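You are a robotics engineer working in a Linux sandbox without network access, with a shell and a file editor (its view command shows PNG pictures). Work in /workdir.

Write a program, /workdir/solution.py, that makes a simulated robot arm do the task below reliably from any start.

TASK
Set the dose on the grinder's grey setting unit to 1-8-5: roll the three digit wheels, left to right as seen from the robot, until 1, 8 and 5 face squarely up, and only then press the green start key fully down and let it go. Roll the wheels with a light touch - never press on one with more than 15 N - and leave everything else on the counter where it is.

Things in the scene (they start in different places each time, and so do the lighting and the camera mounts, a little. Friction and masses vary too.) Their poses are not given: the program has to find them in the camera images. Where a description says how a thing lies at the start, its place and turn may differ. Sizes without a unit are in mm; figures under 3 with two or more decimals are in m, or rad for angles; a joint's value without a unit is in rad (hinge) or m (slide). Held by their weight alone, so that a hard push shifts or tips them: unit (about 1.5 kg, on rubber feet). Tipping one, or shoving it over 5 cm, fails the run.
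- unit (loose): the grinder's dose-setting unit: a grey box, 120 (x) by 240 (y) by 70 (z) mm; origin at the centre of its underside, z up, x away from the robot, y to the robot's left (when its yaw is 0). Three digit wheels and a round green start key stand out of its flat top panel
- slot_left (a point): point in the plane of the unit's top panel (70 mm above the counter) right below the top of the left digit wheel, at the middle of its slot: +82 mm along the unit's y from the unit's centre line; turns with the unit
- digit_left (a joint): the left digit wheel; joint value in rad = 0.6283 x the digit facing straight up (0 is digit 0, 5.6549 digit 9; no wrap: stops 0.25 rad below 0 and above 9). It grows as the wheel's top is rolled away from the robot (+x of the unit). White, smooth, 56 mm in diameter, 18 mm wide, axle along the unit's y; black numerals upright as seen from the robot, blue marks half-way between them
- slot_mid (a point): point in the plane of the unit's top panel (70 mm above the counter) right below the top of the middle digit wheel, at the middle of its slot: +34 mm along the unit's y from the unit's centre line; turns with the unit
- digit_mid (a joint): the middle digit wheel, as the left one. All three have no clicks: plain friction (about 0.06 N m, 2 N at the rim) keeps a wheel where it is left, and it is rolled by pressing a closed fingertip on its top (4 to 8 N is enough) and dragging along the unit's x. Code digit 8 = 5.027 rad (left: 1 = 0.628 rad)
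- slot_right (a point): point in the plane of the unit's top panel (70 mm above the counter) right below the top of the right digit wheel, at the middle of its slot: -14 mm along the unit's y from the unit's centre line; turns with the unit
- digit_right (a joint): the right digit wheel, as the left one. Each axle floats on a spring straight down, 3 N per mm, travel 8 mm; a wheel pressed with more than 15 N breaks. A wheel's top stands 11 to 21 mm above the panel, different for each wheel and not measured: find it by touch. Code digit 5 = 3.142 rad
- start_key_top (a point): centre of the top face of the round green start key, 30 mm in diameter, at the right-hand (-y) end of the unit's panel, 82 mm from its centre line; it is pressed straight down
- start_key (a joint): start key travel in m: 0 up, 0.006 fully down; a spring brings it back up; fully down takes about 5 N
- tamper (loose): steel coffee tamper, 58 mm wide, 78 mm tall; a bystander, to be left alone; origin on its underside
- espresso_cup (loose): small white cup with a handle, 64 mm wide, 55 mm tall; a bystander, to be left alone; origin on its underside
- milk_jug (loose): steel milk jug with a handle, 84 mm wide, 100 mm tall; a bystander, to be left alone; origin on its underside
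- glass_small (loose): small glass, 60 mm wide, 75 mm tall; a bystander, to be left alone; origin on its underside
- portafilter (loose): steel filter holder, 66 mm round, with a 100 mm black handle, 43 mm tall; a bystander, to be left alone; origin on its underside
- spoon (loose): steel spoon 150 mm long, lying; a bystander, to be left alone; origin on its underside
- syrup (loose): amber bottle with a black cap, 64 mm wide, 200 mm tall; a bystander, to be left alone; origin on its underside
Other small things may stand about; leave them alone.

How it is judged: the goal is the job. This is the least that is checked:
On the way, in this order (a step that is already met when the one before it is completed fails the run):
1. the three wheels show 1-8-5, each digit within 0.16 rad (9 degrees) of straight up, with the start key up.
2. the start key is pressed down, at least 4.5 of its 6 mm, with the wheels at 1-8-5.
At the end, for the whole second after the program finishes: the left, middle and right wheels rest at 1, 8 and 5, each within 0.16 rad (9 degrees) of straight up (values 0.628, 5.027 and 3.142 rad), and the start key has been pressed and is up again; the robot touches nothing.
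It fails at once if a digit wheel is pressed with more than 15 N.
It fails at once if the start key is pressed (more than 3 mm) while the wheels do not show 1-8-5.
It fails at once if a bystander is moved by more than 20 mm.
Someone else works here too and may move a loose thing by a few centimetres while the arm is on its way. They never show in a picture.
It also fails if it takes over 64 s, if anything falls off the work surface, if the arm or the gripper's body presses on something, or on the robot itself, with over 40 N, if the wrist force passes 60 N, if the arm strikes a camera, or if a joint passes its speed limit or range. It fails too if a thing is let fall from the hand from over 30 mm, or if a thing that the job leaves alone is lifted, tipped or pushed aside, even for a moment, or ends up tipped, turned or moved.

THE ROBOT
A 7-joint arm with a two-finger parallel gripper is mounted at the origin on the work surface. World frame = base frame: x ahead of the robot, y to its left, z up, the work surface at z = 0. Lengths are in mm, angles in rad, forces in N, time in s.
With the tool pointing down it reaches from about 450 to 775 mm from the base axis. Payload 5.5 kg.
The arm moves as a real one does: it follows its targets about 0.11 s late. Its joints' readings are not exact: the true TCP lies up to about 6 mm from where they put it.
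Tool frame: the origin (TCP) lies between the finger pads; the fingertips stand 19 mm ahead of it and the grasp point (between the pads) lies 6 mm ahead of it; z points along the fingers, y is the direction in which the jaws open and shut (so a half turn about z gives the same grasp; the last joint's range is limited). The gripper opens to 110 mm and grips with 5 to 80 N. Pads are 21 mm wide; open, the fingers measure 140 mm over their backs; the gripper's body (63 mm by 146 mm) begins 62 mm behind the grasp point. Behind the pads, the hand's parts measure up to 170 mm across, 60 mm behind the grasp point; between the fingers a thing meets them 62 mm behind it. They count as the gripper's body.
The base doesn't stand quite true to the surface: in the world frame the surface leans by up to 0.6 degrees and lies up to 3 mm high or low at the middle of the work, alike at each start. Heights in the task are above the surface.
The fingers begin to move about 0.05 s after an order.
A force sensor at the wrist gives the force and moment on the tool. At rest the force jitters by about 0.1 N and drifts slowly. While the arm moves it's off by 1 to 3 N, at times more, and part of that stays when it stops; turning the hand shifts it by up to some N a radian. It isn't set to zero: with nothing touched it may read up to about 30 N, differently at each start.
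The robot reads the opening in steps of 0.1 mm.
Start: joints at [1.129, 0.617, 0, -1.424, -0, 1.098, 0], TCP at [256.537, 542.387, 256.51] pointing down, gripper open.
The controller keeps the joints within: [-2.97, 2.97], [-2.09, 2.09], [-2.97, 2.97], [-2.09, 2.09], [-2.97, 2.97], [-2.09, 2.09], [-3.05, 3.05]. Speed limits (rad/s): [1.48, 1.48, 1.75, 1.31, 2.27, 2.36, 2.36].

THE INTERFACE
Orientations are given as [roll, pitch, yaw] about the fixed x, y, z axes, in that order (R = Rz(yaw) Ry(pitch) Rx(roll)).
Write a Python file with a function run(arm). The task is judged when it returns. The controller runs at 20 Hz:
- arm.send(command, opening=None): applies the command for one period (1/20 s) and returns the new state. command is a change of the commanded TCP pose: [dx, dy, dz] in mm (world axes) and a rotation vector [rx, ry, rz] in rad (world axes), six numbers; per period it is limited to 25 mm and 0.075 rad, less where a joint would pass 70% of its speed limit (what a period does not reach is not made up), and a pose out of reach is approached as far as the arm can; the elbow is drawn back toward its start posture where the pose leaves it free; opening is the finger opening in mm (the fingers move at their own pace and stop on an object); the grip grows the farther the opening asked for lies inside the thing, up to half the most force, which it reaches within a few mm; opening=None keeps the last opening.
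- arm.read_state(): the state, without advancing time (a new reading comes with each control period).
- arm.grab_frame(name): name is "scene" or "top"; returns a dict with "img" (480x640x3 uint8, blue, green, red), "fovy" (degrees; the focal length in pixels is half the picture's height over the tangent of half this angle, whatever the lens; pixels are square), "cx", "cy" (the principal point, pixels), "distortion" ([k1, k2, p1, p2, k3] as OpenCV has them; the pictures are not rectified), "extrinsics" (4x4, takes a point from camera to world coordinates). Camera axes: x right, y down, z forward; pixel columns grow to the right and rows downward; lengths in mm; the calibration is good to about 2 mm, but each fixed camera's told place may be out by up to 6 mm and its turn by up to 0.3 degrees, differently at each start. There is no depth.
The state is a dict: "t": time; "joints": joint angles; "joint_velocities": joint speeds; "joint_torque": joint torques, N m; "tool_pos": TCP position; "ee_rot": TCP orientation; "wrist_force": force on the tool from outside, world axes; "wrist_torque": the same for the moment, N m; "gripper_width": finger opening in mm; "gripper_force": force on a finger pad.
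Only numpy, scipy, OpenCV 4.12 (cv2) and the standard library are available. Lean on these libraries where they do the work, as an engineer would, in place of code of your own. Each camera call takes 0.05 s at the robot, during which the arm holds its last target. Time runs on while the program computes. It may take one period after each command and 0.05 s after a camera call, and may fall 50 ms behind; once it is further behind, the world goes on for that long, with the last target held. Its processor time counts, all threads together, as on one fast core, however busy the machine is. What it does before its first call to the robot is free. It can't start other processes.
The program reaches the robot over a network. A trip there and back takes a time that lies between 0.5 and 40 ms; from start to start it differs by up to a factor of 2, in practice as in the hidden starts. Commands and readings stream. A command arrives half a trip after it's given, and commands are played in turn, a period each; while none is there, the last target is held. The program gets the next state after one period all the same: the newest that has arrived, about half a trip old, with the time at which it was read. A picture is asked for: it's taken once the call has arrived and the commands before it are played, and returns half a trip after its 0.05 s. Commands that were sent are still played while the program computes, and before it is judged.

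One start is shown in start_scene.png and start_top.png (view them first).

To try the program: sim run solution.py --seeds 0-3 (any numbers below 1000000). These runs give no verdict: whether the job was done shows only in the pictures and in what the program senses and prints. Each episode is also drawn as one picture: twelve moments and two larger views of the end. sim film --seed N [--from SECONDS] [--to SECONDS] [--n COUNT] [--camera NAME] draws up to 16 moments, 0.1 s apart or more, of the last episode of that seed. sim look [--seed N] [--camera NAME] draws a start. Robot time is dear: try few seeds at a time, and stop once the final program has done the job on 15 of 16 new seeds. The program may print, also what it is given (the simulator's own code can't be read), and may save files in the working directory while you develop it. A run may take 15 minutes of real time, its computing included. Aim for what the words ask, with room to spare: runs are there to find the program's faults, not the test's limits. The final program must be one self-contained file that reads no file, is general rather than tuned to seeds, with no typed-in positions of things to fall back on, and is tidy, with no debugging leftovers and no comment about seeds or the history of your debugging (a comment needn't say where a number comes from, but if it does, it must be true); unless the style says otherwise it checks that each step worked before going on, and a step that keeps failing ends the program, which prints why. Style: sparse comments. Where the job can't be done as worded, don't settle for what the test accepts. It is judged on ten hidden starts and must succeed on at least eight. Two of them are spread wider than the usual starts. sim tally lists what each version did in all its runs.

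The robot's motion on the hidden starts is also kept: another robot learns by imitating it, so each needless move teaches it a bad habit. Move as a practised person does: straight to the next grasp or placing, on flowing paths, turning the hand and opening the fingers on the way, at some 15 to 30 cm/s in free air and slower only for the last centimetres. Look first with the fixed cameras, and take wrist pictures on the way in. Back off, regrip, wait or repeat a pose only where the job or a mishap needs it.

View /workdir/start_scene.png

View /workdir/start_top.png

```bash
cd /workdir; ls -la; sim --help; sim run --help; sim look --help; sim film --help; nproc; python3 -c "import cv2,scipy,numpy;print(cv2.__version__,scipy.__version__,numpy.__version__)"; pip list 2>/dev/null
```

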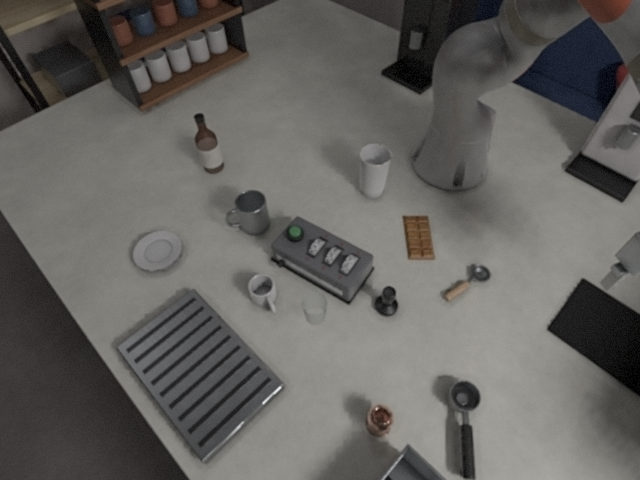

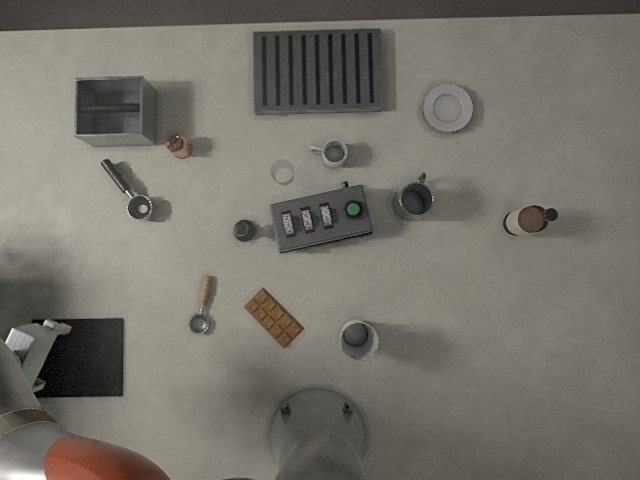

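```text
total 772
drwxr-xr-x  3 agent agent   4096 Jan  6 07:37 .
drwxr-xr-x 23 root  root    4096 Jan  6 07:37 ..
drwxr-xr-x  2 agent agent   4096 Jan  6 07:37 pics
-rw-r--r--  1 agent agent 396781 Jan  1  1970 start_scene.png
-rw-r--r--  1 agent agent 380490 Jan  1  1970 start_top.png
usage: sim [-h] {run,look,film,tally} ...

positional arguments:
  {run,look,film,tally}

options:
  -h, --help            show this help message and exit
usage: sim run [-h] [--seeds SEEDS] [--film] program

positional arguments:
  program

options:
  -h, --help     show this help message and exit
  --seeds SEEDS
  --film
usage: sim look [-h] [--seed SEED] [--camera CAMERA]

options:
  -h, --help       show this help message and exit
  --seed SEED
  --camera CAMERA
usage: sim film [-h] [--seed SEED] [--from START] [--to STOP] [--n N]
                [--camera CAMERA]

options:
  -h, --help       show this help message and exit
  --seed SEED
  --from START
  --to STOP
  --n N
  --camera CAMERA
4
4.12.0 1.16.1 2.3.5
```

```bash
cd /workdir; ls pics; python3 -c "
import cv2,numpy as np
a=cv2.imread('start_top.png')[170:265,260:385];b=cv2.imread('start_scene.png')[210:305,260:385]
cv2.imwrite('z.png',np.vstack([cv2.resize(x,None,fx=8,fy=8,interpolation=cv2.INTER_CUBIC) for x in (a,b)]))
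"; sim look --seed 1; sim look --seed 2 --camera top; sim tally; ls pics
```

View /workdir/z.png

```text
picture: /workdir/pics/look_1.png
picture: /workdir/pics/look_2.png
no runs yet
look_1.png
look_2.png
```

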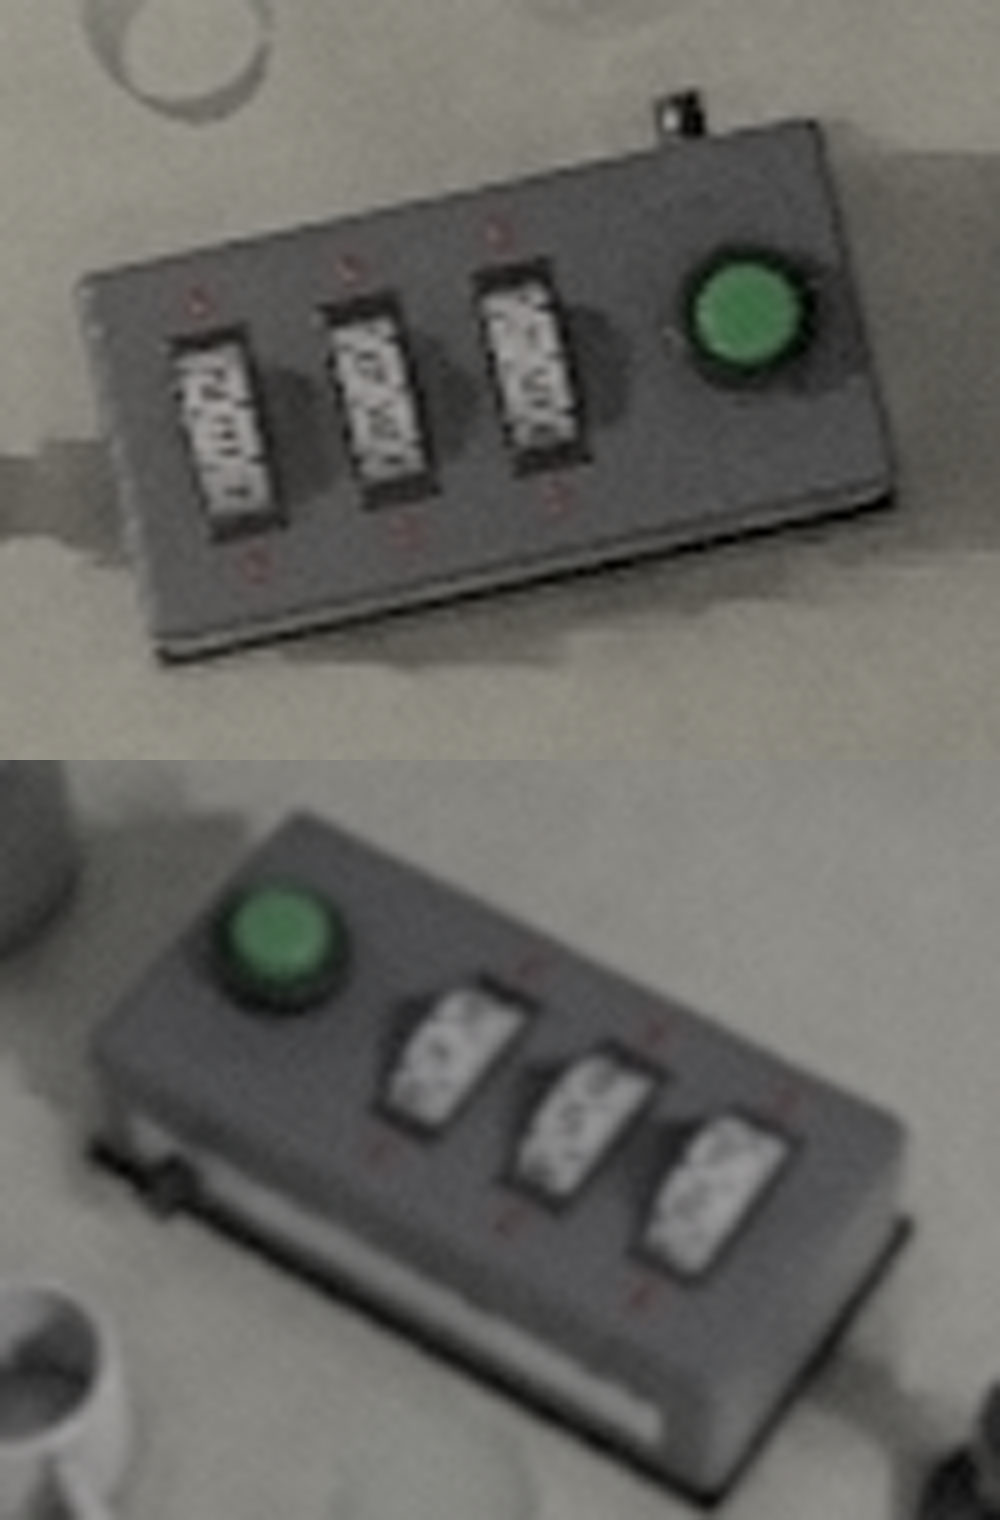

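View /workdir/pics/look_1.png

View /workdir/pics/look_2.png

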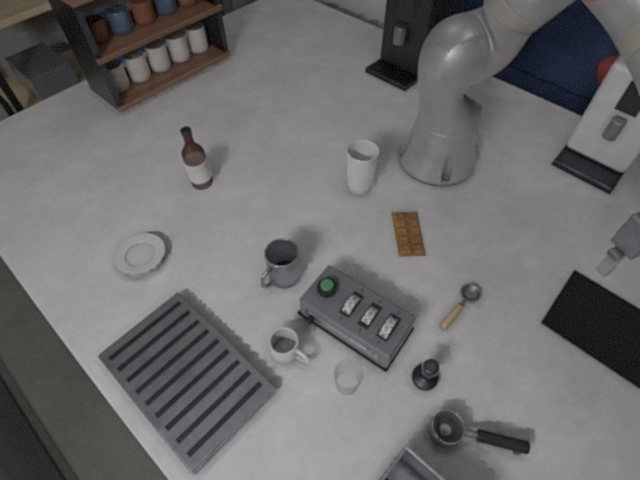

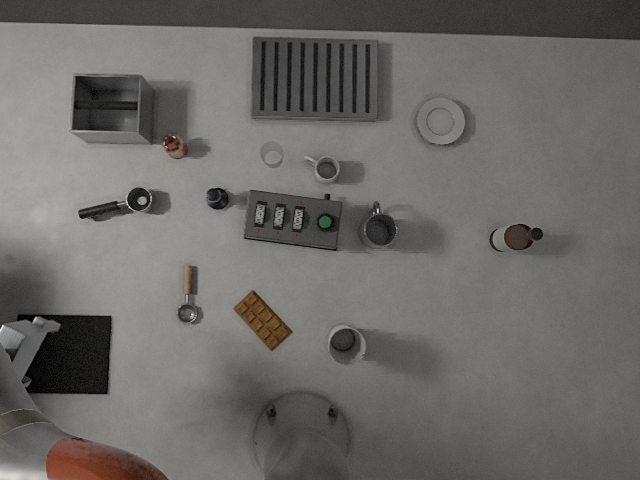

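```bash
cd /workdir; mkdir -p data dev; cat > dev/grab.py <<'E'
import pickle,time,numpy as np
def run(arm):
    s=arm.read_state(); print(s)
    fr={n:[arm.grab_frame(n) for _ in range(4)] for n in ('top','scene')}
    for n in fr: print(n,{k:np.round(v,3).tolist() for k,v in fr[n][0].items() if k!='img'})
    print(arm.read_state()['t'])
    pickle.dump(fr,open('/workdir/data/g_%d.pkl'%(time.time()*1000),'wb'))
E
time sim run dev/grab.py --seeds 0-3; ls data pics; sim tally
```

```text
seed 0: ran (1.82 s)
  peaks (forces smoothed over 0.04 s; joint_speed as a share of its limit): {'wrist_N': 0.03, 'joint_speed': 0.0}
  printed:
    {'t': 0.0, 'joints': array([ 1.12898776e+00,  6.17293384e-01,  2.32586825e-05, -1.42439492e+00,
           -5.06058363e-08,  1.09826818e+00,  2.30056678e-05]), 'joint_velocities': array([-0.00147515, -0.00076032, -0.00136879, -0.00028306,  0.00114481,
            0.00171527,  0.00017958]), 'joint_torque': array([ 5.06710267e-02, -5.98678038e+01, -4.47754722e-01,  2.49414517e+01,
           -6.29988526e-01, -5.16629657e-02,  1.80048845e-02]), 'tool_pos': array([256.53651089, 542.39971584, 256.51601434]), 'ee_rot': array([ 3.14157920e+00,  1.63616526e-03, -2.01260893e+00]), 'wrist_force': array([ 2.26651743,  4.30387084, -7.20564234]), 'wrist_torque': array([ 0.18843399, -0.02658338,  0.04145509]), 'gripper_force': 0.0, 'gripper_width': 110.50200000000001}
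    top {'fovy': 54.258, 'cx': 316.878, 'cy': 235.478, 'distortion': [-0.011, 0.0, 0.0, 0.0, 0.0], 'extrinsics': [[-0.007, -0.997, 0.077, 437.404], [-1.0, 0.007, -0.01, -19.879], [0.009, -0.077, -0.997, 1216.444], [0.0, 0.0, 0.0, 1.0]]}
    scene {'fovy': 59.676, 'cx': 325.896, 'cy': 239.44, 'distortion': [-0.044, 0.0, 0.0, 0.0, 0.0], 'extrinsics': [[-0.7, 0.572, -0.428, 970.002], [0.715, 0.564, -0.414, 431.194], [0.004, -0.596, -0.803, 935.828], [0.0, 0.0, 0.0, 1.0]]}
    0.5167
seed 1: ran (1.83 s)
  peaks (forces smoothed over 0.04 s; joint_speed as a share of its limit): {'wrist_N': 0.03, 'joint_speed': 0.0}
  printed:
    {'t': 0.0, 'joints': array([ 1.12900247e+00,  6.17306865e-01,  2.74549756e-06, -1.42440957e+00,
            4.10454184e-06,  1.09830709e+00, -6.06799639e-06]), 'joint_velocities': array([-0.00124351, -0.00017205,  0.00165332,  0.00108727,  0.00134364,
            0.00051291,  0.0006334 ]), 'joint_torque': array([ 5.32961706e-02, -5.98482703e+01, -4.38364226e-01,  2.49647042e+01,
           -6.12588275e-01, -4.41607087e-02,  1.76990414e-02]), 'tool_pos': array([256.53004347, 542.38262454, 256.50268436]), 'ee_rot': array([ 3.14158742e+00,  1.56913747e-03, -2.01258375e+00]), 'wrist_force': array([ 0.62644755, -4.1403488 , -1.85907988]), 'wrist_torque': array([ 0.00481679, -0.03222976,  0.05636848]), 'gripper_force': 0.0, 'gripper_width': 110.50200000000001}
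    top {'fovy': 54.258, 'cx': 316.878, 'cy': 235.478, 'distortion': [-0.011, 0.0, 0.0, 0.0, 0.0], 'extrinsics': [[-0.02, -0.996, 0.086, 419.939], [-1.0, 0.02, -0.006, -9.162], [0.004, -0.087, -0.996, 1237.464], [0.0, 0.0, 0.0, 1.0]]}
    scene {'fovy': 59.676, 'cx': 325.896, 'cy': 239.44, 'distortion': [-0.044, 0.0, 0.0, 0.0, 0.0], 'extrinsics': [[-0.671, 0.594, -0.443, 972.721], [0.741, 0.539, -0.4, 409.517], [0.002, -0.597, -0.802, 897.596], [0.0, 0.0, 0.0, 1.0]]}
    0.525
seed 2: ran (1.77 s)
  peaks (forces smoothed over 0.04 s; joint_speed as a share of its limit): {'wrist_N': 0.03, 'joint_speed': 0.0}
  printed:
    {'t': 0.0, 'joints': array([ 1.12902227e+00,  6.17307368e-01,  1.22058130e-05, -1.42439630e+00,
           -1.18986356e-05,  1.09831889e+00,  3.73475668e-06]), 'joint_velocities': array([ 0.00109631,  0.00045995,  0.00089234, -0.00143786,  0.0011481 ,
           -0.00029533,  0.00014375]), 'joint_torque': array([ 5.03186337e-02, -5.98661999e+01, -4.67558682e-01,  2.49412386e+01,
           -6.24637097e-01, -5.03372506e-02, -3.12375308e-03]), 'tool_pos': array([256.5191893 , 542.39079421, 256.50711304]), 'ee_rot': array([-3.14158912e+00,  1.57010304e-03, -2.01255876e+00]), 'wrist_force': array([-0.16992991, -1.54702789, -6.19362551]), 'wrist_torque': array([-0.0350023 , -0.0779871 ,  0.01907685]), 'gripper_force': 0.0, 'gripper_width': 110.50200000000001}
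    top {'fovy': 54.258, 'cx': 316.878, 'cy': 235.478, 'distortion': [-0.011, 0.0, 0.0, 0.0, 0.0], 'extrinsics': [[0.015, -0.997, 0.082, 431.378], [-0.999, -0.017, -0.031, 7.83], [0.033, -0.081, -0.996, 1242.634], [0.0, 0.0, 0.0, 1.0]]}
    scene {'fovy': 59.676, 'cx': 325.896, 'cy': 239.44, 'distortion': [-0.044, 0.0, 0.0, 0.0, 0.0], 'extrinsics': [[-0.692, 0.58, -0.429, 989.282], [0.722, 0.541, -0.431, 437.253], [-0.018, -0.608, -0.794, 921.518], [0.0, 0.0, 0.0, 1.0]]}
    0.475
seed 3: ran (1.77 s)
  peaks (forces smoothed over 0.04 s; joint_speed as a share of its limit): {'wrist_N': 0.03, 'joint_speed': 0.0}
  printed:
    {'t': 0.0, 'joints': array([ 1.12900800e+00,  6.17304721e-01, -2.48557565e-06, -1.42439797e+00,
            2.39014664e-05,  1.09829934e+00,  8.37296299e-06]), 'joint_velocities': array([ 2.69470816e-04,  7.72577695e-04, -3.69532652e-04, -1.06905459e-03,
            3.80672951e-04, -1.65325908e-03, -6.28178555e-05]), 'joint_torque': array([ 7.01502925e-02, -5.98578583e+01, -4.57360423e-01,  2.49233996e+01,
           -6.25144935e-01, -3.89994800e-02,  2.17757797e-02]), 'tool_pos': array([256.52860769, 542.3915386 , 256.50811265]), 'ee_rot': array([ 3.14157278e+00,  1.59062883e-03, -2.01260593e+00]), 'wrist_force': array([2.04280434, 0.02051939, 0.24689463]), 'wrist_torque': array([-0.00370949, -0.02831623,  0.0079787 ]), 'gripper_force': 0.0, 'gripper_width': 110.50200000000001}
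    top {'fovy': 54.258, 'cx': 316.878, 'cy': 235.478, 'distortion': [-0.011, 0.0, 0.0, 0.0, 0.0], 'extrinsics': [[0.023, -0.998, 0.052, 444.41], [-1.0, -0.023, 0.003, -8.962], [-0.002, -0.052, -0.999, 1243.635], [0.0, 0.0, 0.0, 1.0]]}
    scene {'fovy': 59.676, 'cx': 325.896, 'cy': 239.44, 'distortion': [-0.044, 0.0, 0.0, 0.0, 0.0], 'extrinsics': [[-0.688, 0.583, -0.431, 988.509], [0.725, 0.546, -0.42, 421.821], [-0.009, -0.602, -0.799, 922.901], [0.0, 0.0, 0.0, 1.0]]}
    0.475
4 run
data:
g_1799221135457.pkl
g_1799221135801.pkl
g_1799221136431.pkl
g_1799221136707.pkl

pics:
look_1.png
look_2.png
version 1, dev/grab.py: 4 runs, on seeds 0-3; peak wrist force 0 N, highest fall 0 mm, largest shift of a thing to be left alone 0 mm
The program as it stands hasn't run.

real	0m7.462s
user	0m0.029s
sys	0m0.004s
```

```bash
cd /workdir; cat > dev/v.py <<'E'
import cv2,numpy as np,pickle,glob
class Cam:
    def __init__(s,f):
        fo=240/np.tan(np.radians(f['fovy'])/2)
        s.K=np.array([[fo,0,f['cx']],[0,fo,f['cy']],[0,0,1.]]);s.D=np.array(f['distortion'],float);s.T=np.array(f['extrinsics'],float)
    def proj(s,P):
        P=np.asarray(P,float);q=(P-s.T[:3,3])@s.T[:3,:3];x=q[...,:2]/q[...,2:]
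        x=x*(1+s.D[0]*(x**2).sum(-1,keepdims=True));return x*s.K[0,0]+s.K[:2,2]
    def ray(s,uv):
        uv=np.asarray(uv,float);x=cv2.undistortPoints(uv.reshape(-1,1,2),s.K,s.D).reshape(uv.shape)
        return np.concatenate([x,np.ones_like(x[...,:1])],-1)@s.T[:3,:3].T
    def hit(s,uv,z):
        d=s.ray(uv);return s.T[:3,3]+d*((z-s.T[2,3])/d[...,2:])
def green(img):
    i=img.astype(np.float32);g=i[...,1]-np.maximum(i[...,0],i[...,2]);g=cv2.GaussianBlur(g,(0,0),1)
    m=(g>g.max()/2).astype(np.uint8);n,l,st,c=cv2.connectedComponentsWithStats(m);k=1+np.argmax(st[1:,4]);return c[k]
E
cat > dev/a.py <<'E'
import sys;sys.path.insert(0,'dev')
from v import *
rows=[]
for p in sorted(glob.glob('data/g_*')):
    fr=pickle.load(open(p,'rb'));row=[]
    for n in fr:
        c=Cam(fr[n][0]);I=np.array([f['img'] for f in fr[n]],np.float32);m=I.mean(0)
        g=green(m);print(n,g,c.hit(g,80),I.std(0,ddof=1).mean(),[x.mean() for x in I])
        x,y=g.astype(int)
        cr=m[y-25:y+30,x-85:x+15] if n=='top' else m[y-10:y+45,x-20:x+80]
        row.append(cv2.resize(np.clip(cr*1.4,0,255).astype(np.uint8),None,fx=8,fy=8,interpolation=cv2.INTER_NEAREST))
    rows.append(np.hstack(row))
cv2.imwrite('z.png',np.vstack(rows))
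E
python3 dev/a.py
```

View /workdir/z.png

```text
top [324.91919192 221.26262626] [562.981693   -48.43696284  80.        ] 1.9725214 [np.float32(105.7886), np.float32(105.78306), np.float32(105.78478), np.float32(105.78634)]
scene [314.16842105 239.10526316] [553.59575175 -42.65024032  80.        ] 1.6575358 [np.float32(99.73798), np.float32(99.7436), np.float32(99.73929), np.float32(99.73826)]
top [271.04081633 200.95918367] [609.04516506  96.35968399  80.        ] 1.8610374 [np.float32(116.07826), np.float32(116.07229), np.float32(116.076096), np.float32(116.073135)]
scene [326.46825397 285.02380952] [614.90060798  88.84830881  80.        ] 1.5292907 [np.float32(108.76159), np.float32(108.75858), np.float32(108.76448), np.float32(108.757515)]
top [359.68269231 201.05769231] [ 593.08979479 -110.02025918   80.        ] 1.850437 [np.float32(112.665), np.float32(112.656044), np.float32(112.66251), np.float32(112.662415)]
scene [286.03157895 234.2       ] [ 590.6485547  -106.67679939   80.        ] 1.5955169 [np.float32(104.23795), np.float32(104.236305), np.float32(104.23519), np.float32(104.23736)]
top [342.5 246. ] [498.71557109 -92.813383    80.        ] 1.8127861 [np.float32(114.55782), np.float32(114.5572), np.float32(114.557816), np.float32(114.55452)]
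scene [310.18518519 214.03703704] [483.10719149 -99.14562457  80.        ] 1.6205546 [np.float32(98.833206), np.float32(98.82912), np.float32(98.83399), np.float32(98.826805)]
```

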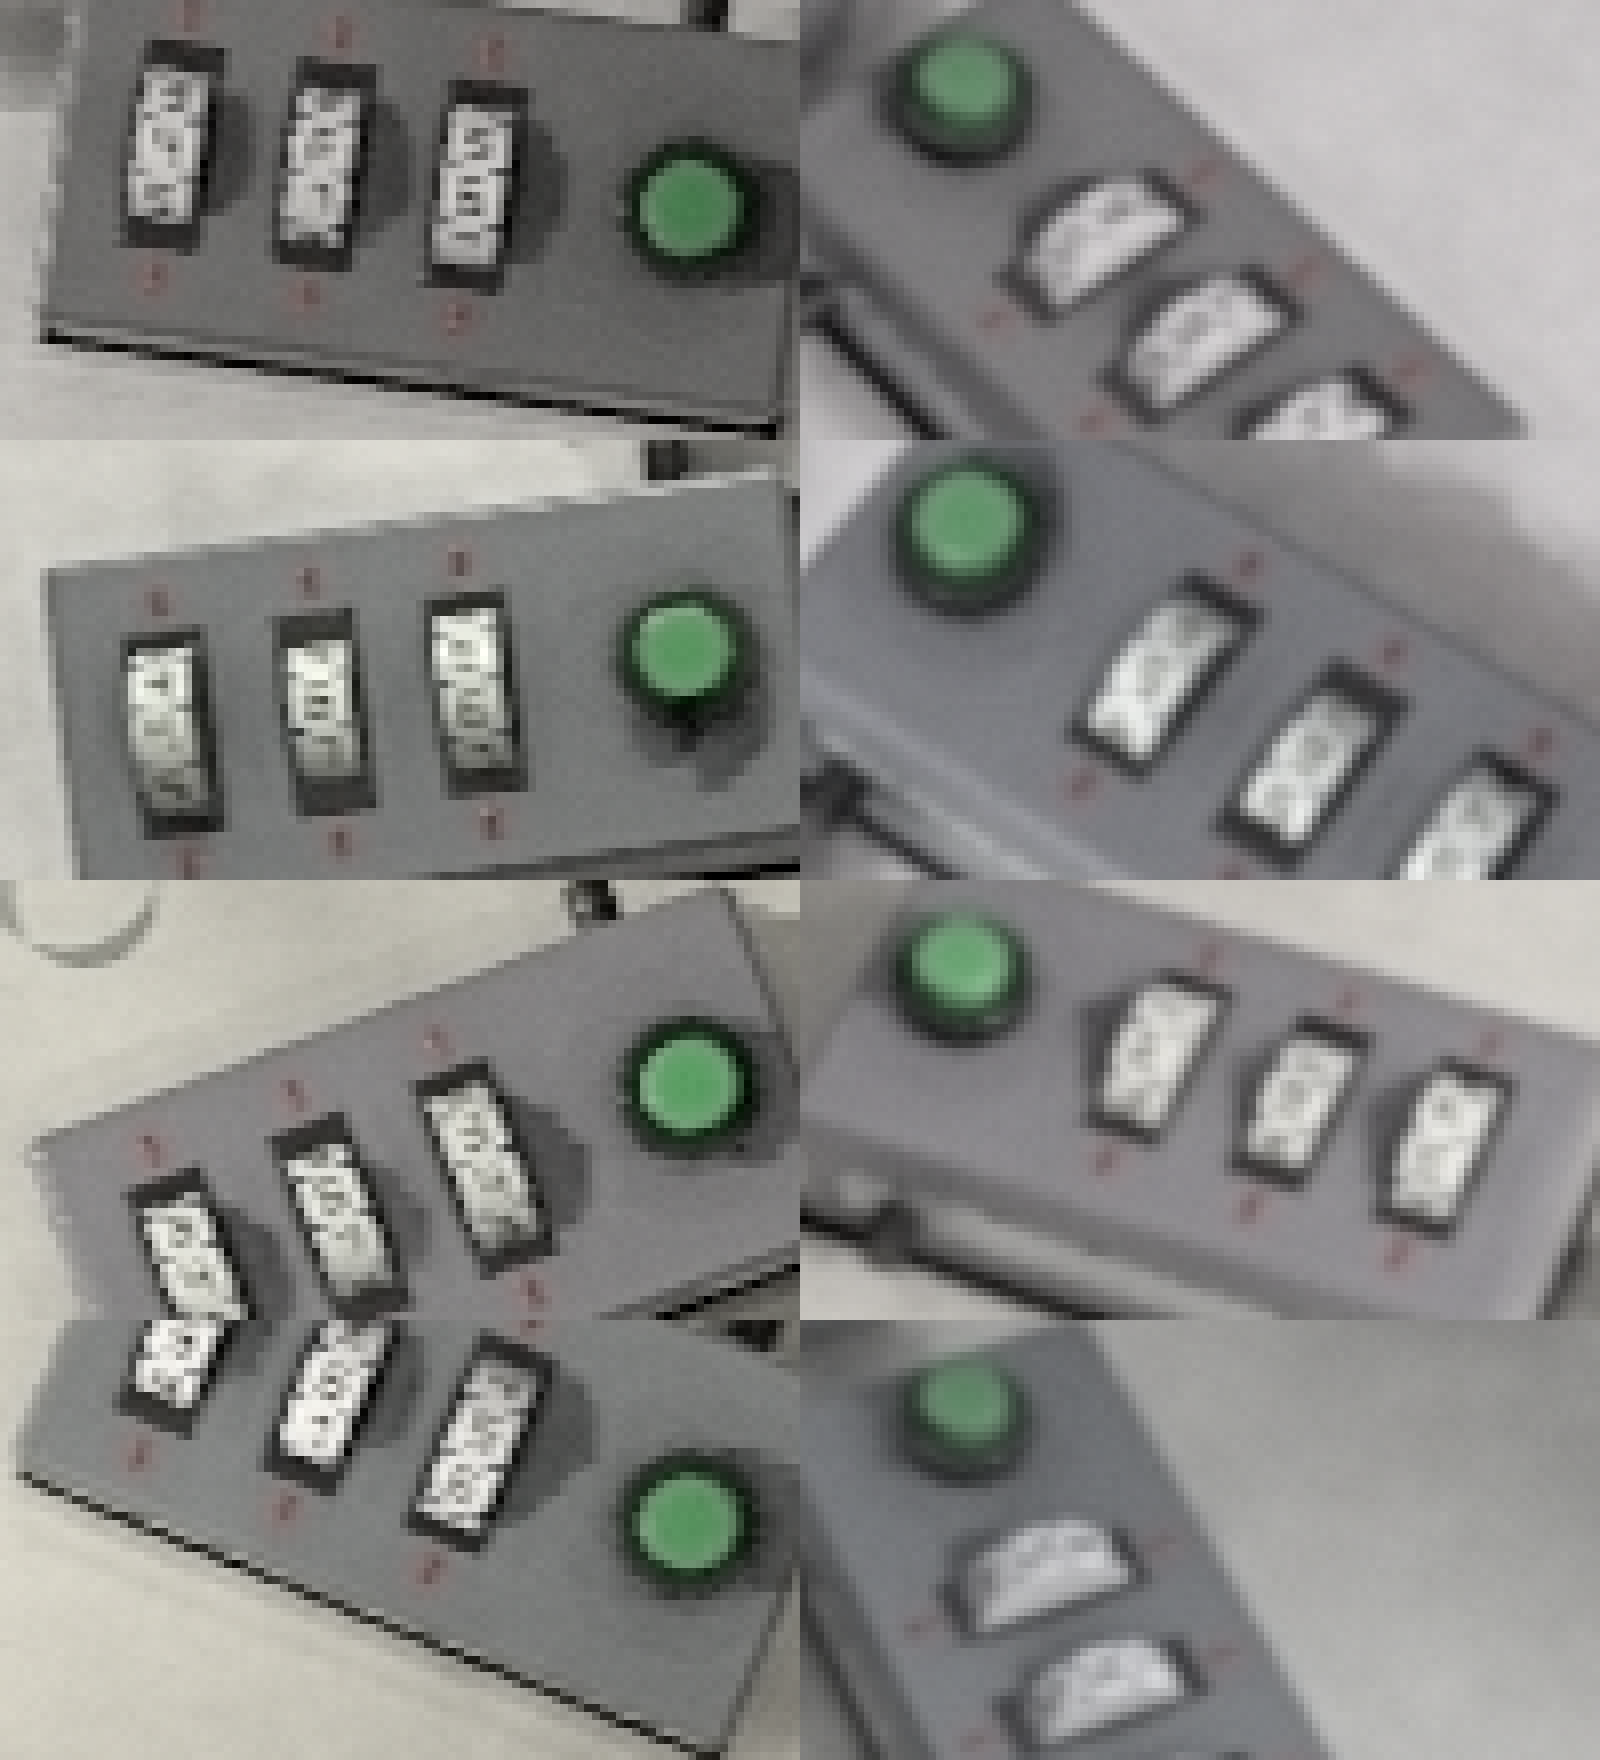

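```bash
cd /workdir; mkdir -p looks; time (for s in $(seq 100 179); do for c in top scene; do sim look --seed $s --camera $c >/dev/null; mv pics/look_$s.png looks/${c}_$s.png; done; done); sim tally
cat > dev/b.py <<'E'
import sys;sys.path.insert(0,'dev')
from v import *
def redness(m):
    return m[...,2]-m[...,1]/2-m[...,0]/2
rows=[]
for p in sorted(glob.glob('data/g_*')):
    fr=pickle.load(open(p,'rb'));row=[]
    for n in fr:
        c=Cam(fr[n][0]);m=np.array([f['img'] for f in fr[n]],np.float32).mean(0)
        k=c.hit(green(m),82)
        r=cv2.GaussianBlur(redness(m),(0,0),.7);best=(-1e9,)
        for yaw in np.radians(np.arange(-40,40,.5)):
            R=np.array([[np.cos(yaw),-np.sin(yaw),0],[np.sin(yaw),np.cos(yaw),0],[0,0,1]])
            P=np.array([[x,y+82,-12] for x in(-42,42) for y in (82,34,-14)])@R.T+k
            uv=c.proj(P).astype(np.float32);sc=cv2.remap(r,uv[None],None,cv2.INTER_LINEAR).sum()
            if sc>best[0]:best=(sc,yaw,R)
        R=best[2];print(n,best[:2])
        X,Y=np.meshgrid(np.arange(80,-80,-1/3),np.arange(140,-140,-1/3),indexing='ij')
        P=np.stack([X,Y+82,0*X-12],-1)@R.T+k
        row.append(cv2.remap(m,c.proj(P).astype(np.float32),None,cv2.INTER_CUBIC))
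    rows.append(np.hstack(row))
cv2.imwrite('z.png',np.vstack(rows)*1.3)
E
python3 dev/b.py
```

View /workdir/z.png

```text
version 1, dev/grab.py: 4 runs, on seeds 0-3; peak wrist force 0 N, highest fall 0 mm, largest shift of a thing to be left alone 0 mm
The program as it stands hasn't run.
top (np.float32(67.59339), np.float64(-0.10471975511965978))
scene (np.float32(52.499348), np.float64(-0.12217304763960307))
top (np.float32(48.05447), np.float64(0.12217304763960307))
scene (np.float32(36.493835), np.float64(0.10471975511965978))
top (np.float32(66.67957), np.float64(0.3839724354387525))
scene (np.float32(47.935974), np.float64(0.3665191429188092))
top (np.float32(66.17823), np.float64(-0.39269908169872414))
scene (np.float32(14.967298), np.float64(-0.4014257279586958))
mv: cannot stat 'pics/look_100.png': No such file or directory
mv: cannot stat 'pics/look_100.png': No such file or directory
mv: cannot stat 'pics/look_101.png': No such file or directory
mv: cannot stat 'pics/look_101.png': No such file or directory
mv: cannot stat 'pics/look_102.png': No such file or directory
mv: cannot stat 'pics/look_102.png': No such file or directory
mv: cannot stat 'pics/look_103.png': No such file or directory
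mv: cannot stat 'pics/look_103.png': No such file or directory
mv: cannot stat 'pics/look_104.png': No such file or directory
mv: cannot stat 'pics/look_104.png': No such file or directory
mv: cannot stat 'pics/look_105.png': No such file or directory
mv: cannot stat 'pics/look_105.png': No such file or directory
mv: cannot stat 'pics/look_106.png': No such file or directory
mv: cannot stat 'pics/look_106.png': No such file or directory
mv: cannot stat 'pics/look_107.png': No such file or directory
mv: cannot stat 'pics/look_107.png': No such file or directory
mv: cannot stat 'pics/look_108.png': No such file or directory
mv: cannot stat 'pics/look_108.png': No such file or directory
mv: cannot stat 'pics/look_109.png': No such file or directory
mv: cannot stat 'pics/look_109.png': No such file or directory
mv: cannot stat 'pics/look_110.png': No such file or directory
mv: cannot stat 'pics/look_110.png': No such file or directory
mv: cannot stat 'pics/look_111.png': No such file or directory
mv: cannot stat 'pics/look_111.png': No such file or directory
mv: cannot stat 'pics/look_112.png': No such file or directory
mv: cannot stat 'pics/look_112.png': No such file or directory
mv: cannot stat 'pics/look_113.png': No such file or directory
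mv: cannot stat 'pics/look_113.png': No such file or directory
mv: cannot stat 'pics/look_114.png': No such file or directory
mv: cannot stat 'pics/look_114.png': No such file or directory
mv: cannot stat 'pics/look_115.png': No such file or directory
mv: cannot stat 'pics/look_115.png': No such file or directory
mv: cannot stat 'pics/look_116.png': No such file or directory
mv: cannot stat 'pics/look_116.png': No such file or directory
mv: cannot stat 'pics/look_117.png': No such file or directory
mv: cannot stat 'pics/look_117.png': No such file or directory
mv: cannot stat 'pics/look_118.png': No such file or directory
mv: cannot stat 'pics/look_118.png': No such file or directory
mv: cannot stat 'pics/look_119.png': No such file or directory
mv: cannot stat 'pics/look_119.png': No such file or directory
mv: cannot stat 'pics/look_120.png': No such file or directory
mv: cannot stat 'pics/look_120.png': No such file or directory
mv: cannot stat 'pics/look_121.png': No such file or directory
mv: cannot stat 'pics/look_121.png': No such file or directory
mv: cannot stat 'pics/look_122.png': No such file or directory
mv: cannot stat 'pics/look_122.png': No such file or directory
mv: cannot stat 'pics/look_123.png': No such file or directory
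mv: cannot stat 'pics/look_123.png': No such file or directory
mv: cannot stat 'pics/look_124.png': No such file or directory
mv: cannot stat 'pics/look_124.png': No such file or directory
mv: cannot stat 'pics/look_125.png': No such file or directory
mv: cannot stat 'pics/look_125.png': No such file or directory
mv: cannot stat 'pics/look_126.png': No such file or directory
mv: cannot stat 'pics/look_126.png': No such file or directory
mv: cannot stat 'pics/look_127.png': No such file or directory
mv: cannot stat 'pics/look_127.png': No such file or directory
mv: cannot stat 'pics/look_128.png': No such file or directory
mv: cannot stat 'pics/look_128.png': No such file or directory
mv: cannot stat 'pics/look_129.png': No such file or directory
mv: cannot stat 'pics/look_129.png': No such file or directory
mv: cannot stat 'pics/look_130.png': No such file or directory
mv: cannot stat 'pics/look_130.png': No such file or directory
mv: cannot stat 'pics/look_131.png': No such file or directory
mv: cannot stat 'pics/look_131.png': No such file or directory
mv: cannot stat 'pics/look_132.png': No such file or directory
mv: cannot stat 'pics/look_132.png': No such file or directory
mv: cannot stat 'pics/look_133.png': No such file or directory
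mv: cannot stat 'pics/look_133.png': No such file or directory
mv: cannot stat 'pics/look_134.png': No such file or directory
mv: cannot stat 'pics/look_134.png': No such file or directory
mv: cannot stat 'pics/look_135.png': No such file or directory
mv: cannot stat 'pics/look_135.png': No such file or directory
mv: cannot stat 'pics/look_136.png': No such file or directory
mv: cannot stat 'pics/look_136.png': No such file or directory
mv: cannot stat 'pics/look_137.png': No such file or directory
mv: cannot stat 'pics/look_137.png': No such file or directory
mv: cannot stat 'pics/look_138.png': No such file or directory
mv: cannot stat 'pics/look_138.png': No such file or directory
mv: cannot stat 'pics/look_139.png': No such file or directory
mv: cannot stat 'pics/look_139.png': No such file or directory
mv: cannot stat 'pics/look_140.png': No such file or directory
mv: cannot stat 'pics/look_140.png': No such file or directory
mv: cannot stat 'pics/look_141.png': No such file or directory
mv: cannot stat 'pics/look_141.png': No such file or directory
mv: cannot stat 'pics/look_142.png': No such file or directory
mv: cannot stat 'pics/look_142.png': No such file or directory
mv: cannot stat 'pics/look_143.png': No such file or directory
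mv: cannot stat 'pics/look_143.png': No such file or directory
mv: cannot stat 'pics/look_144.png': No such file or directory
mv: cannot stat 'pics/look_144.png': No such file or directory
mv: cannot stat 'pics/look_145.png': No such file or directory
mv: cannot stat 'pics/look_145.png': No such file or directory
mv: cannot stat 'pics/look_146.png': No such file or directory
mv: cannot stat 'pics/look_146.png': No such file or directory
mv: cannot stat 'pics/look_147.png': No such file or directory
mv: cannot stat 'pics/look_147.png': No such file or directory
mv: cannot stat 'pics/look_148.png': No such file or directory
mv: cannot stat 'pics/look_148.png': No such file or directory
mv: cannot stat 'pics/look_149.png': No such file or directory
mv: cannot stat 'pics/look_149.png': No such file or directory
mv: cannot stat 'pics/look_150.png': No such file or directory
mv: cannot stat 'pics/look_150.png': No such file or directory
mv: cannot stat 'pics/look_151.png': No such file or directory
mv: cannot stat 'pics/look_151.png': No such file or directory
mv: cannot stat 'pics/look_152.png': No such file or directory
mv: cannot stat 'pics/look_152.png': No such file or directory
mv: cannot stat 'pics/look_153.png': No such file or directory
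mv: cannot stat 'pics/look_153.png': No such file or directory
mv: cannot stat 'pics/look_154.png': No such file or directory
mv: cannot stat 'pics/look_154.png': No such file or directory
mv: cannot stat 'pics/look_155.png': No such file or directory
mv: cannot stat 'pics/look_155.png': No such file or directory
mv: cannot stat 'pics/look_156.png': No such file or directory
mv: cannot stat 'pics/look_156.png': No such file or directory
mv: cannot stat 'pics/look_157.png': No such file or directory
mv: cannot stat 'pics/look_157.png': No such file or directory
mv: cannot stat 'pics/look_158.png': No such file or directory
mv: cannot stat 'pics/look_158.png': No such file or directory
mv: cannot stat 'pics/look_159.png': No such file or directory
mv: cannot stat 'pics/look_159.png': No such file or directory
mv: cannot stat 'pics/look_160.png': No such file or directory
mv: cannot stat 'pics/look_160.png': No such file or directory
mv: cannot stat 'pics/look_161.png': No such file or directory
mv: cannot stat 'pics/look_161.png': No such file or directory
mv: cannot stat 'pics/look_162.png': No such file or directory
mv: cannot stat 'pics/look_162.png': No such file or directory
mv: cannot stat 'pics/look_163.png': No such file or directory
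mv: cannot stat 'pics/look_163.png': No such file or directory
mv: cannot stat 'pics/look_164.png': No such file or directory
mv: cannot stat 'pics/look_164.png': No such file or directory
mv: cannot stat 'pics/look_165.png': No such file or directory
mv: cannot stat 'pics/look_165.png': No such file or directory
mv: cannot stat 'pics/look_166.png': No such file or directory
mv: cannot stat 'pics/look_166.png': No such file or directory
mv: cannot stat 'pics/look_167.png': No such file or directory
mv: cannot stat 'pics/look_167.png': No such file or directory
mv: cannot stat 'pics/look_168.png': No such file or directory
mv: cannot stat 'pics/look_168.png': No such file or directory
mv: cannot stat 'pics/look_169.png': No such file or directory
mv: cannot stat 'pics/look_169.png': No such file or directory
mv: cannot stat 'pics/look_170.png': No such file or directory
mv: cannot stat 'pics/look_170.png': No such file or directory
mv: cannot stat 'pics/look_171.png': No such file or directory
mv: cannot stat 'pics/look_171.png': No such file or directory
mv: cannot stat 'pics/look_172.png': No such file or directory
mv: cannot stat 'pics/look_172.png': No such file or directory
mv: cannot stat 'pics/look_173.png': No such file or directory
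mv: cannot stat 'pics/look_173.png': No such file or directory
mv: cannot stat 'pics/look_174.png': No such file or directory
mv: cannot stat 'pics/look_174.png': No such file or directory
mv: cannot stat 'pics/look_175.png': No such file or directory
mv: cannot stat 'pics/look_175.png': No such file or directory
mv: cannot stat 'pics/look_176.png': No such file or directory
mv: cannot stat 'pics/look_176.png': No such file or directory
mv: cannot stat 'pics/look_177.png': No such file or directory
mv: cannot stat 'pics/look_177.png': No such file or directory
mv: cannot stat 'pics/look_178.png': No such file or directory
mv: cannot stat 'pics/look_178.png': No such file or directory
mv: cannot stat 'pics/look_179.png': No such file or directory
mv: cannot stat 'pics/look_179.png': No such file or directory

real	5m55.175s
user	0m5.860s
sys	0m1.571s
[ WARN:0@0.712] global loadsave.cpp:1063 imwrite_ Unsupported depth image for selected encoder is fallbacked to CV_8U.
```

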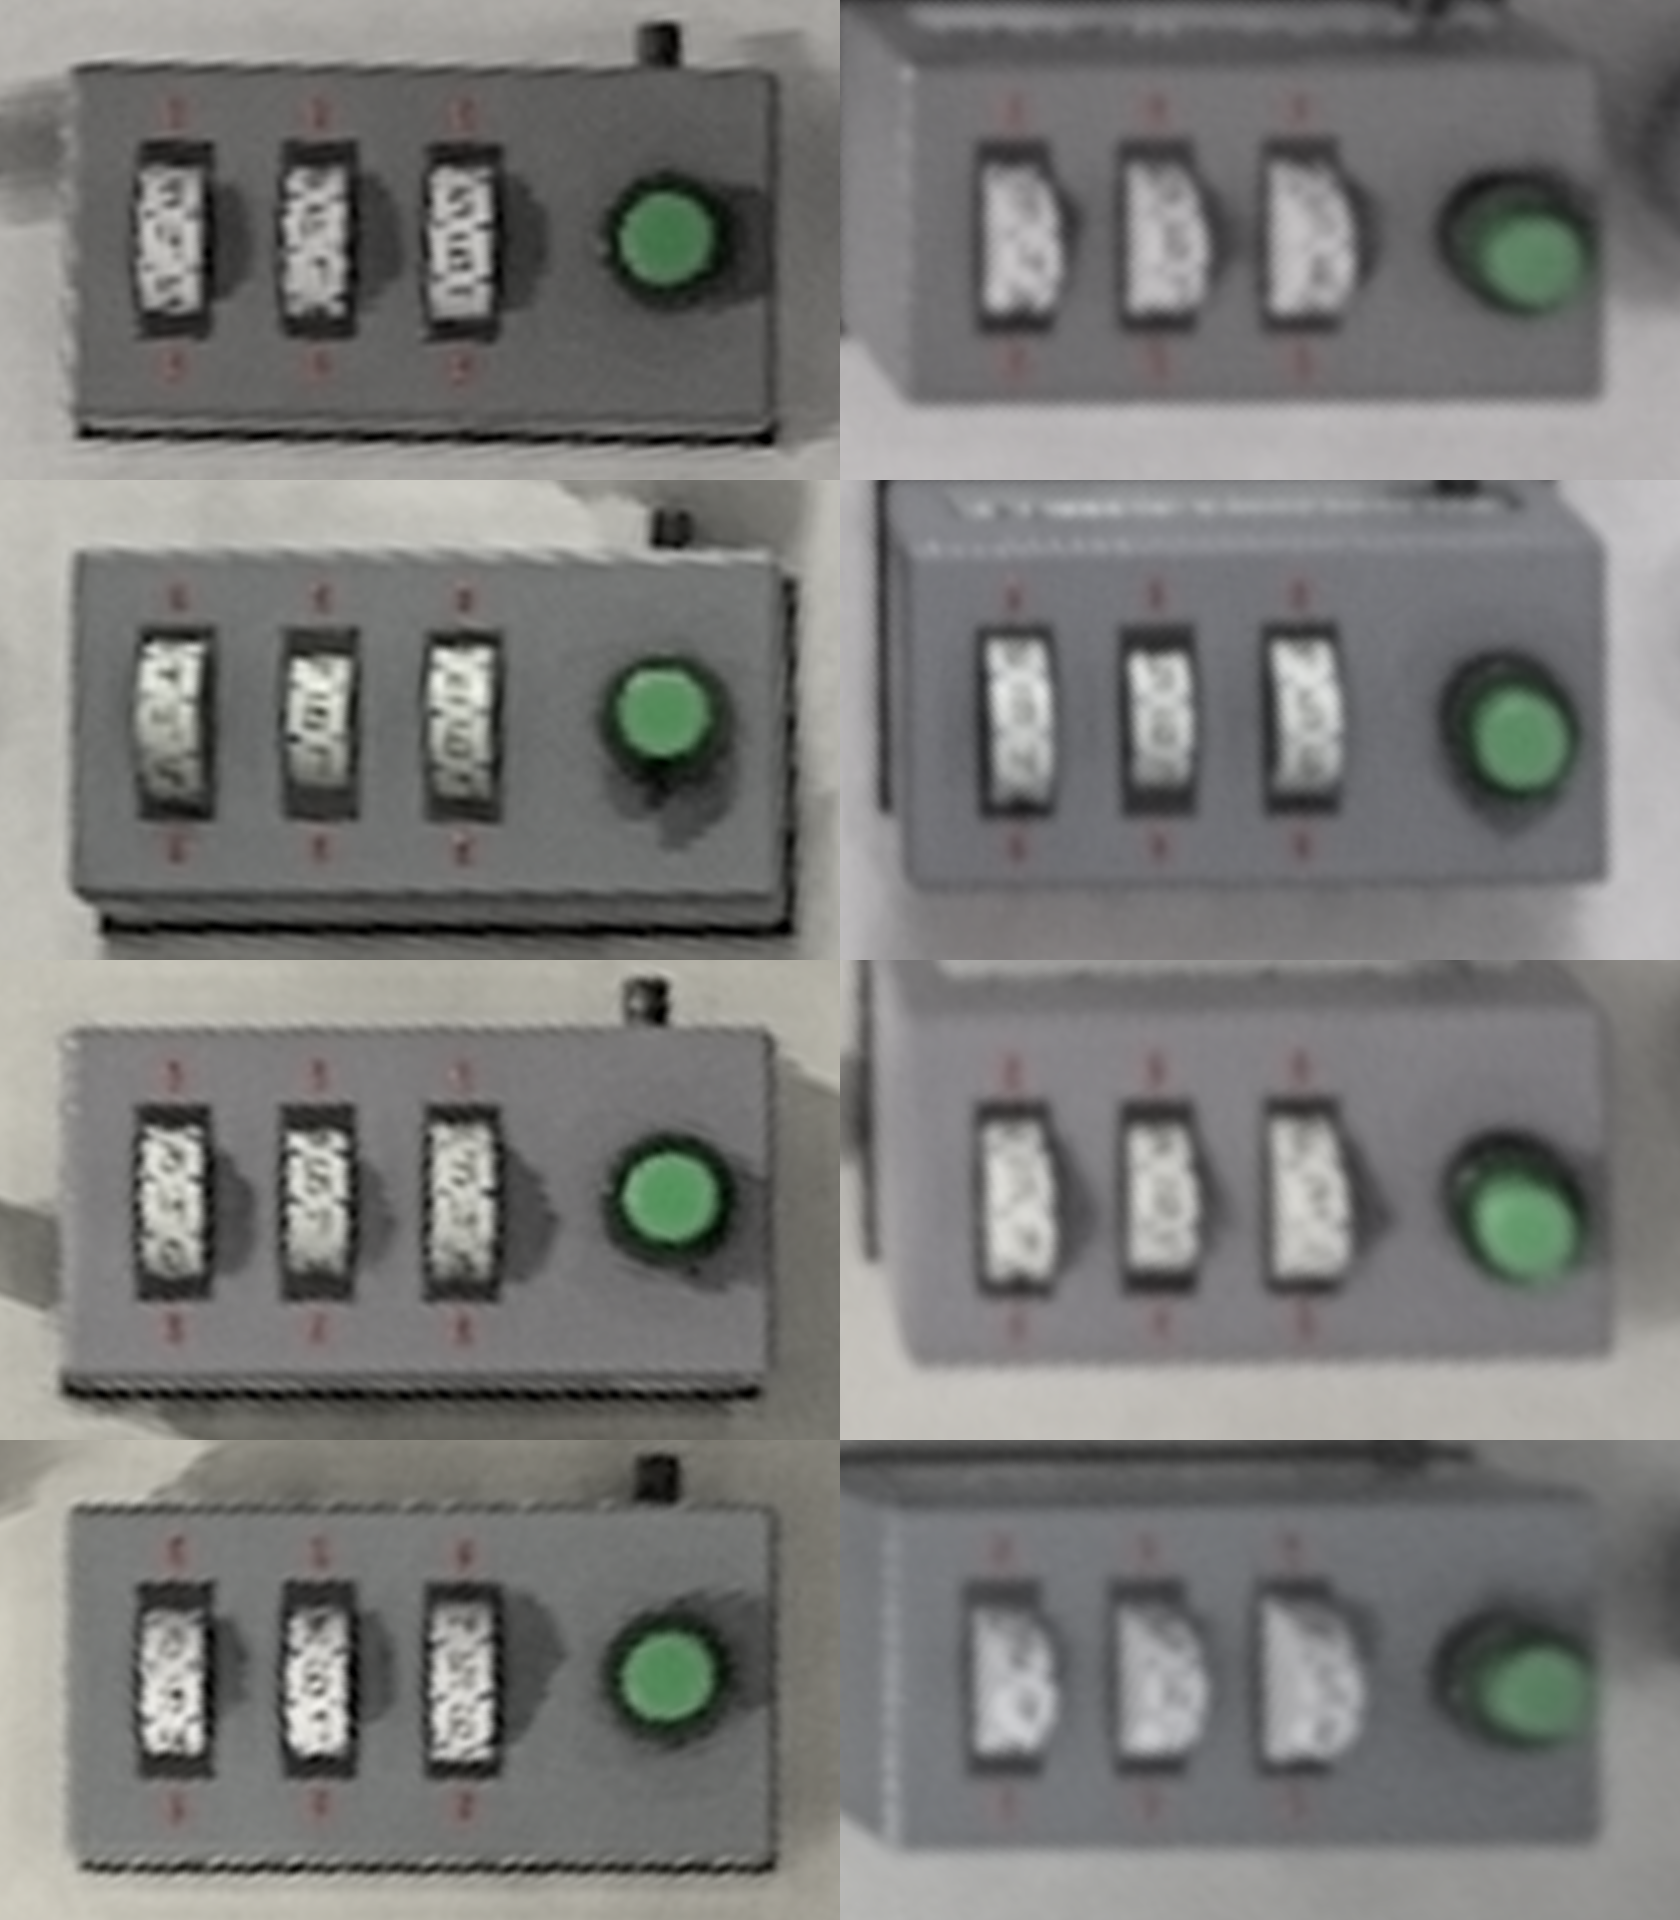

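```bash
cd /workdir; ls pics | head; ls pics | wc -l; sim look --seed 100 --camera top; ls -la pics | head
```

```text
look_1.png
look_10.png
look_100.png
look_101.png
look_102.png
look_103.png
look_104.png
look_105.png
look_106.png
look_107.png
162
picture: /workdir/pics/look_163.png
total 61536
drwxr-xr-x 2 agent agent   4096 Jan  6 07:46 .
drwxr-xr-x 6 agent agent   4096 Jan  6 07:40 ..
-rw-r--r-- 1 agent agent 385004 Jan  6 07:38 look_1.png
-rw-r--r-- 1 agent agent 397692 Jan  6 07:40 look_10.png
-rw-r--r-- 1 agent agent 386350 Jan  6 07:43 look_100.png
-rw-r--r-- 1 agent agent 372734 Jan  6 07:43 look_101.png
-rw-r--r-- 1 agent agent 395176 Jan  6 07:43 look_102.png
-rw-r--r-- 1 agent agent 382508 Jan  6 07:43 look_103.png
-rw-r--r-- 1 agent agent 388634 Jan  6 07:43 look_104.png
```

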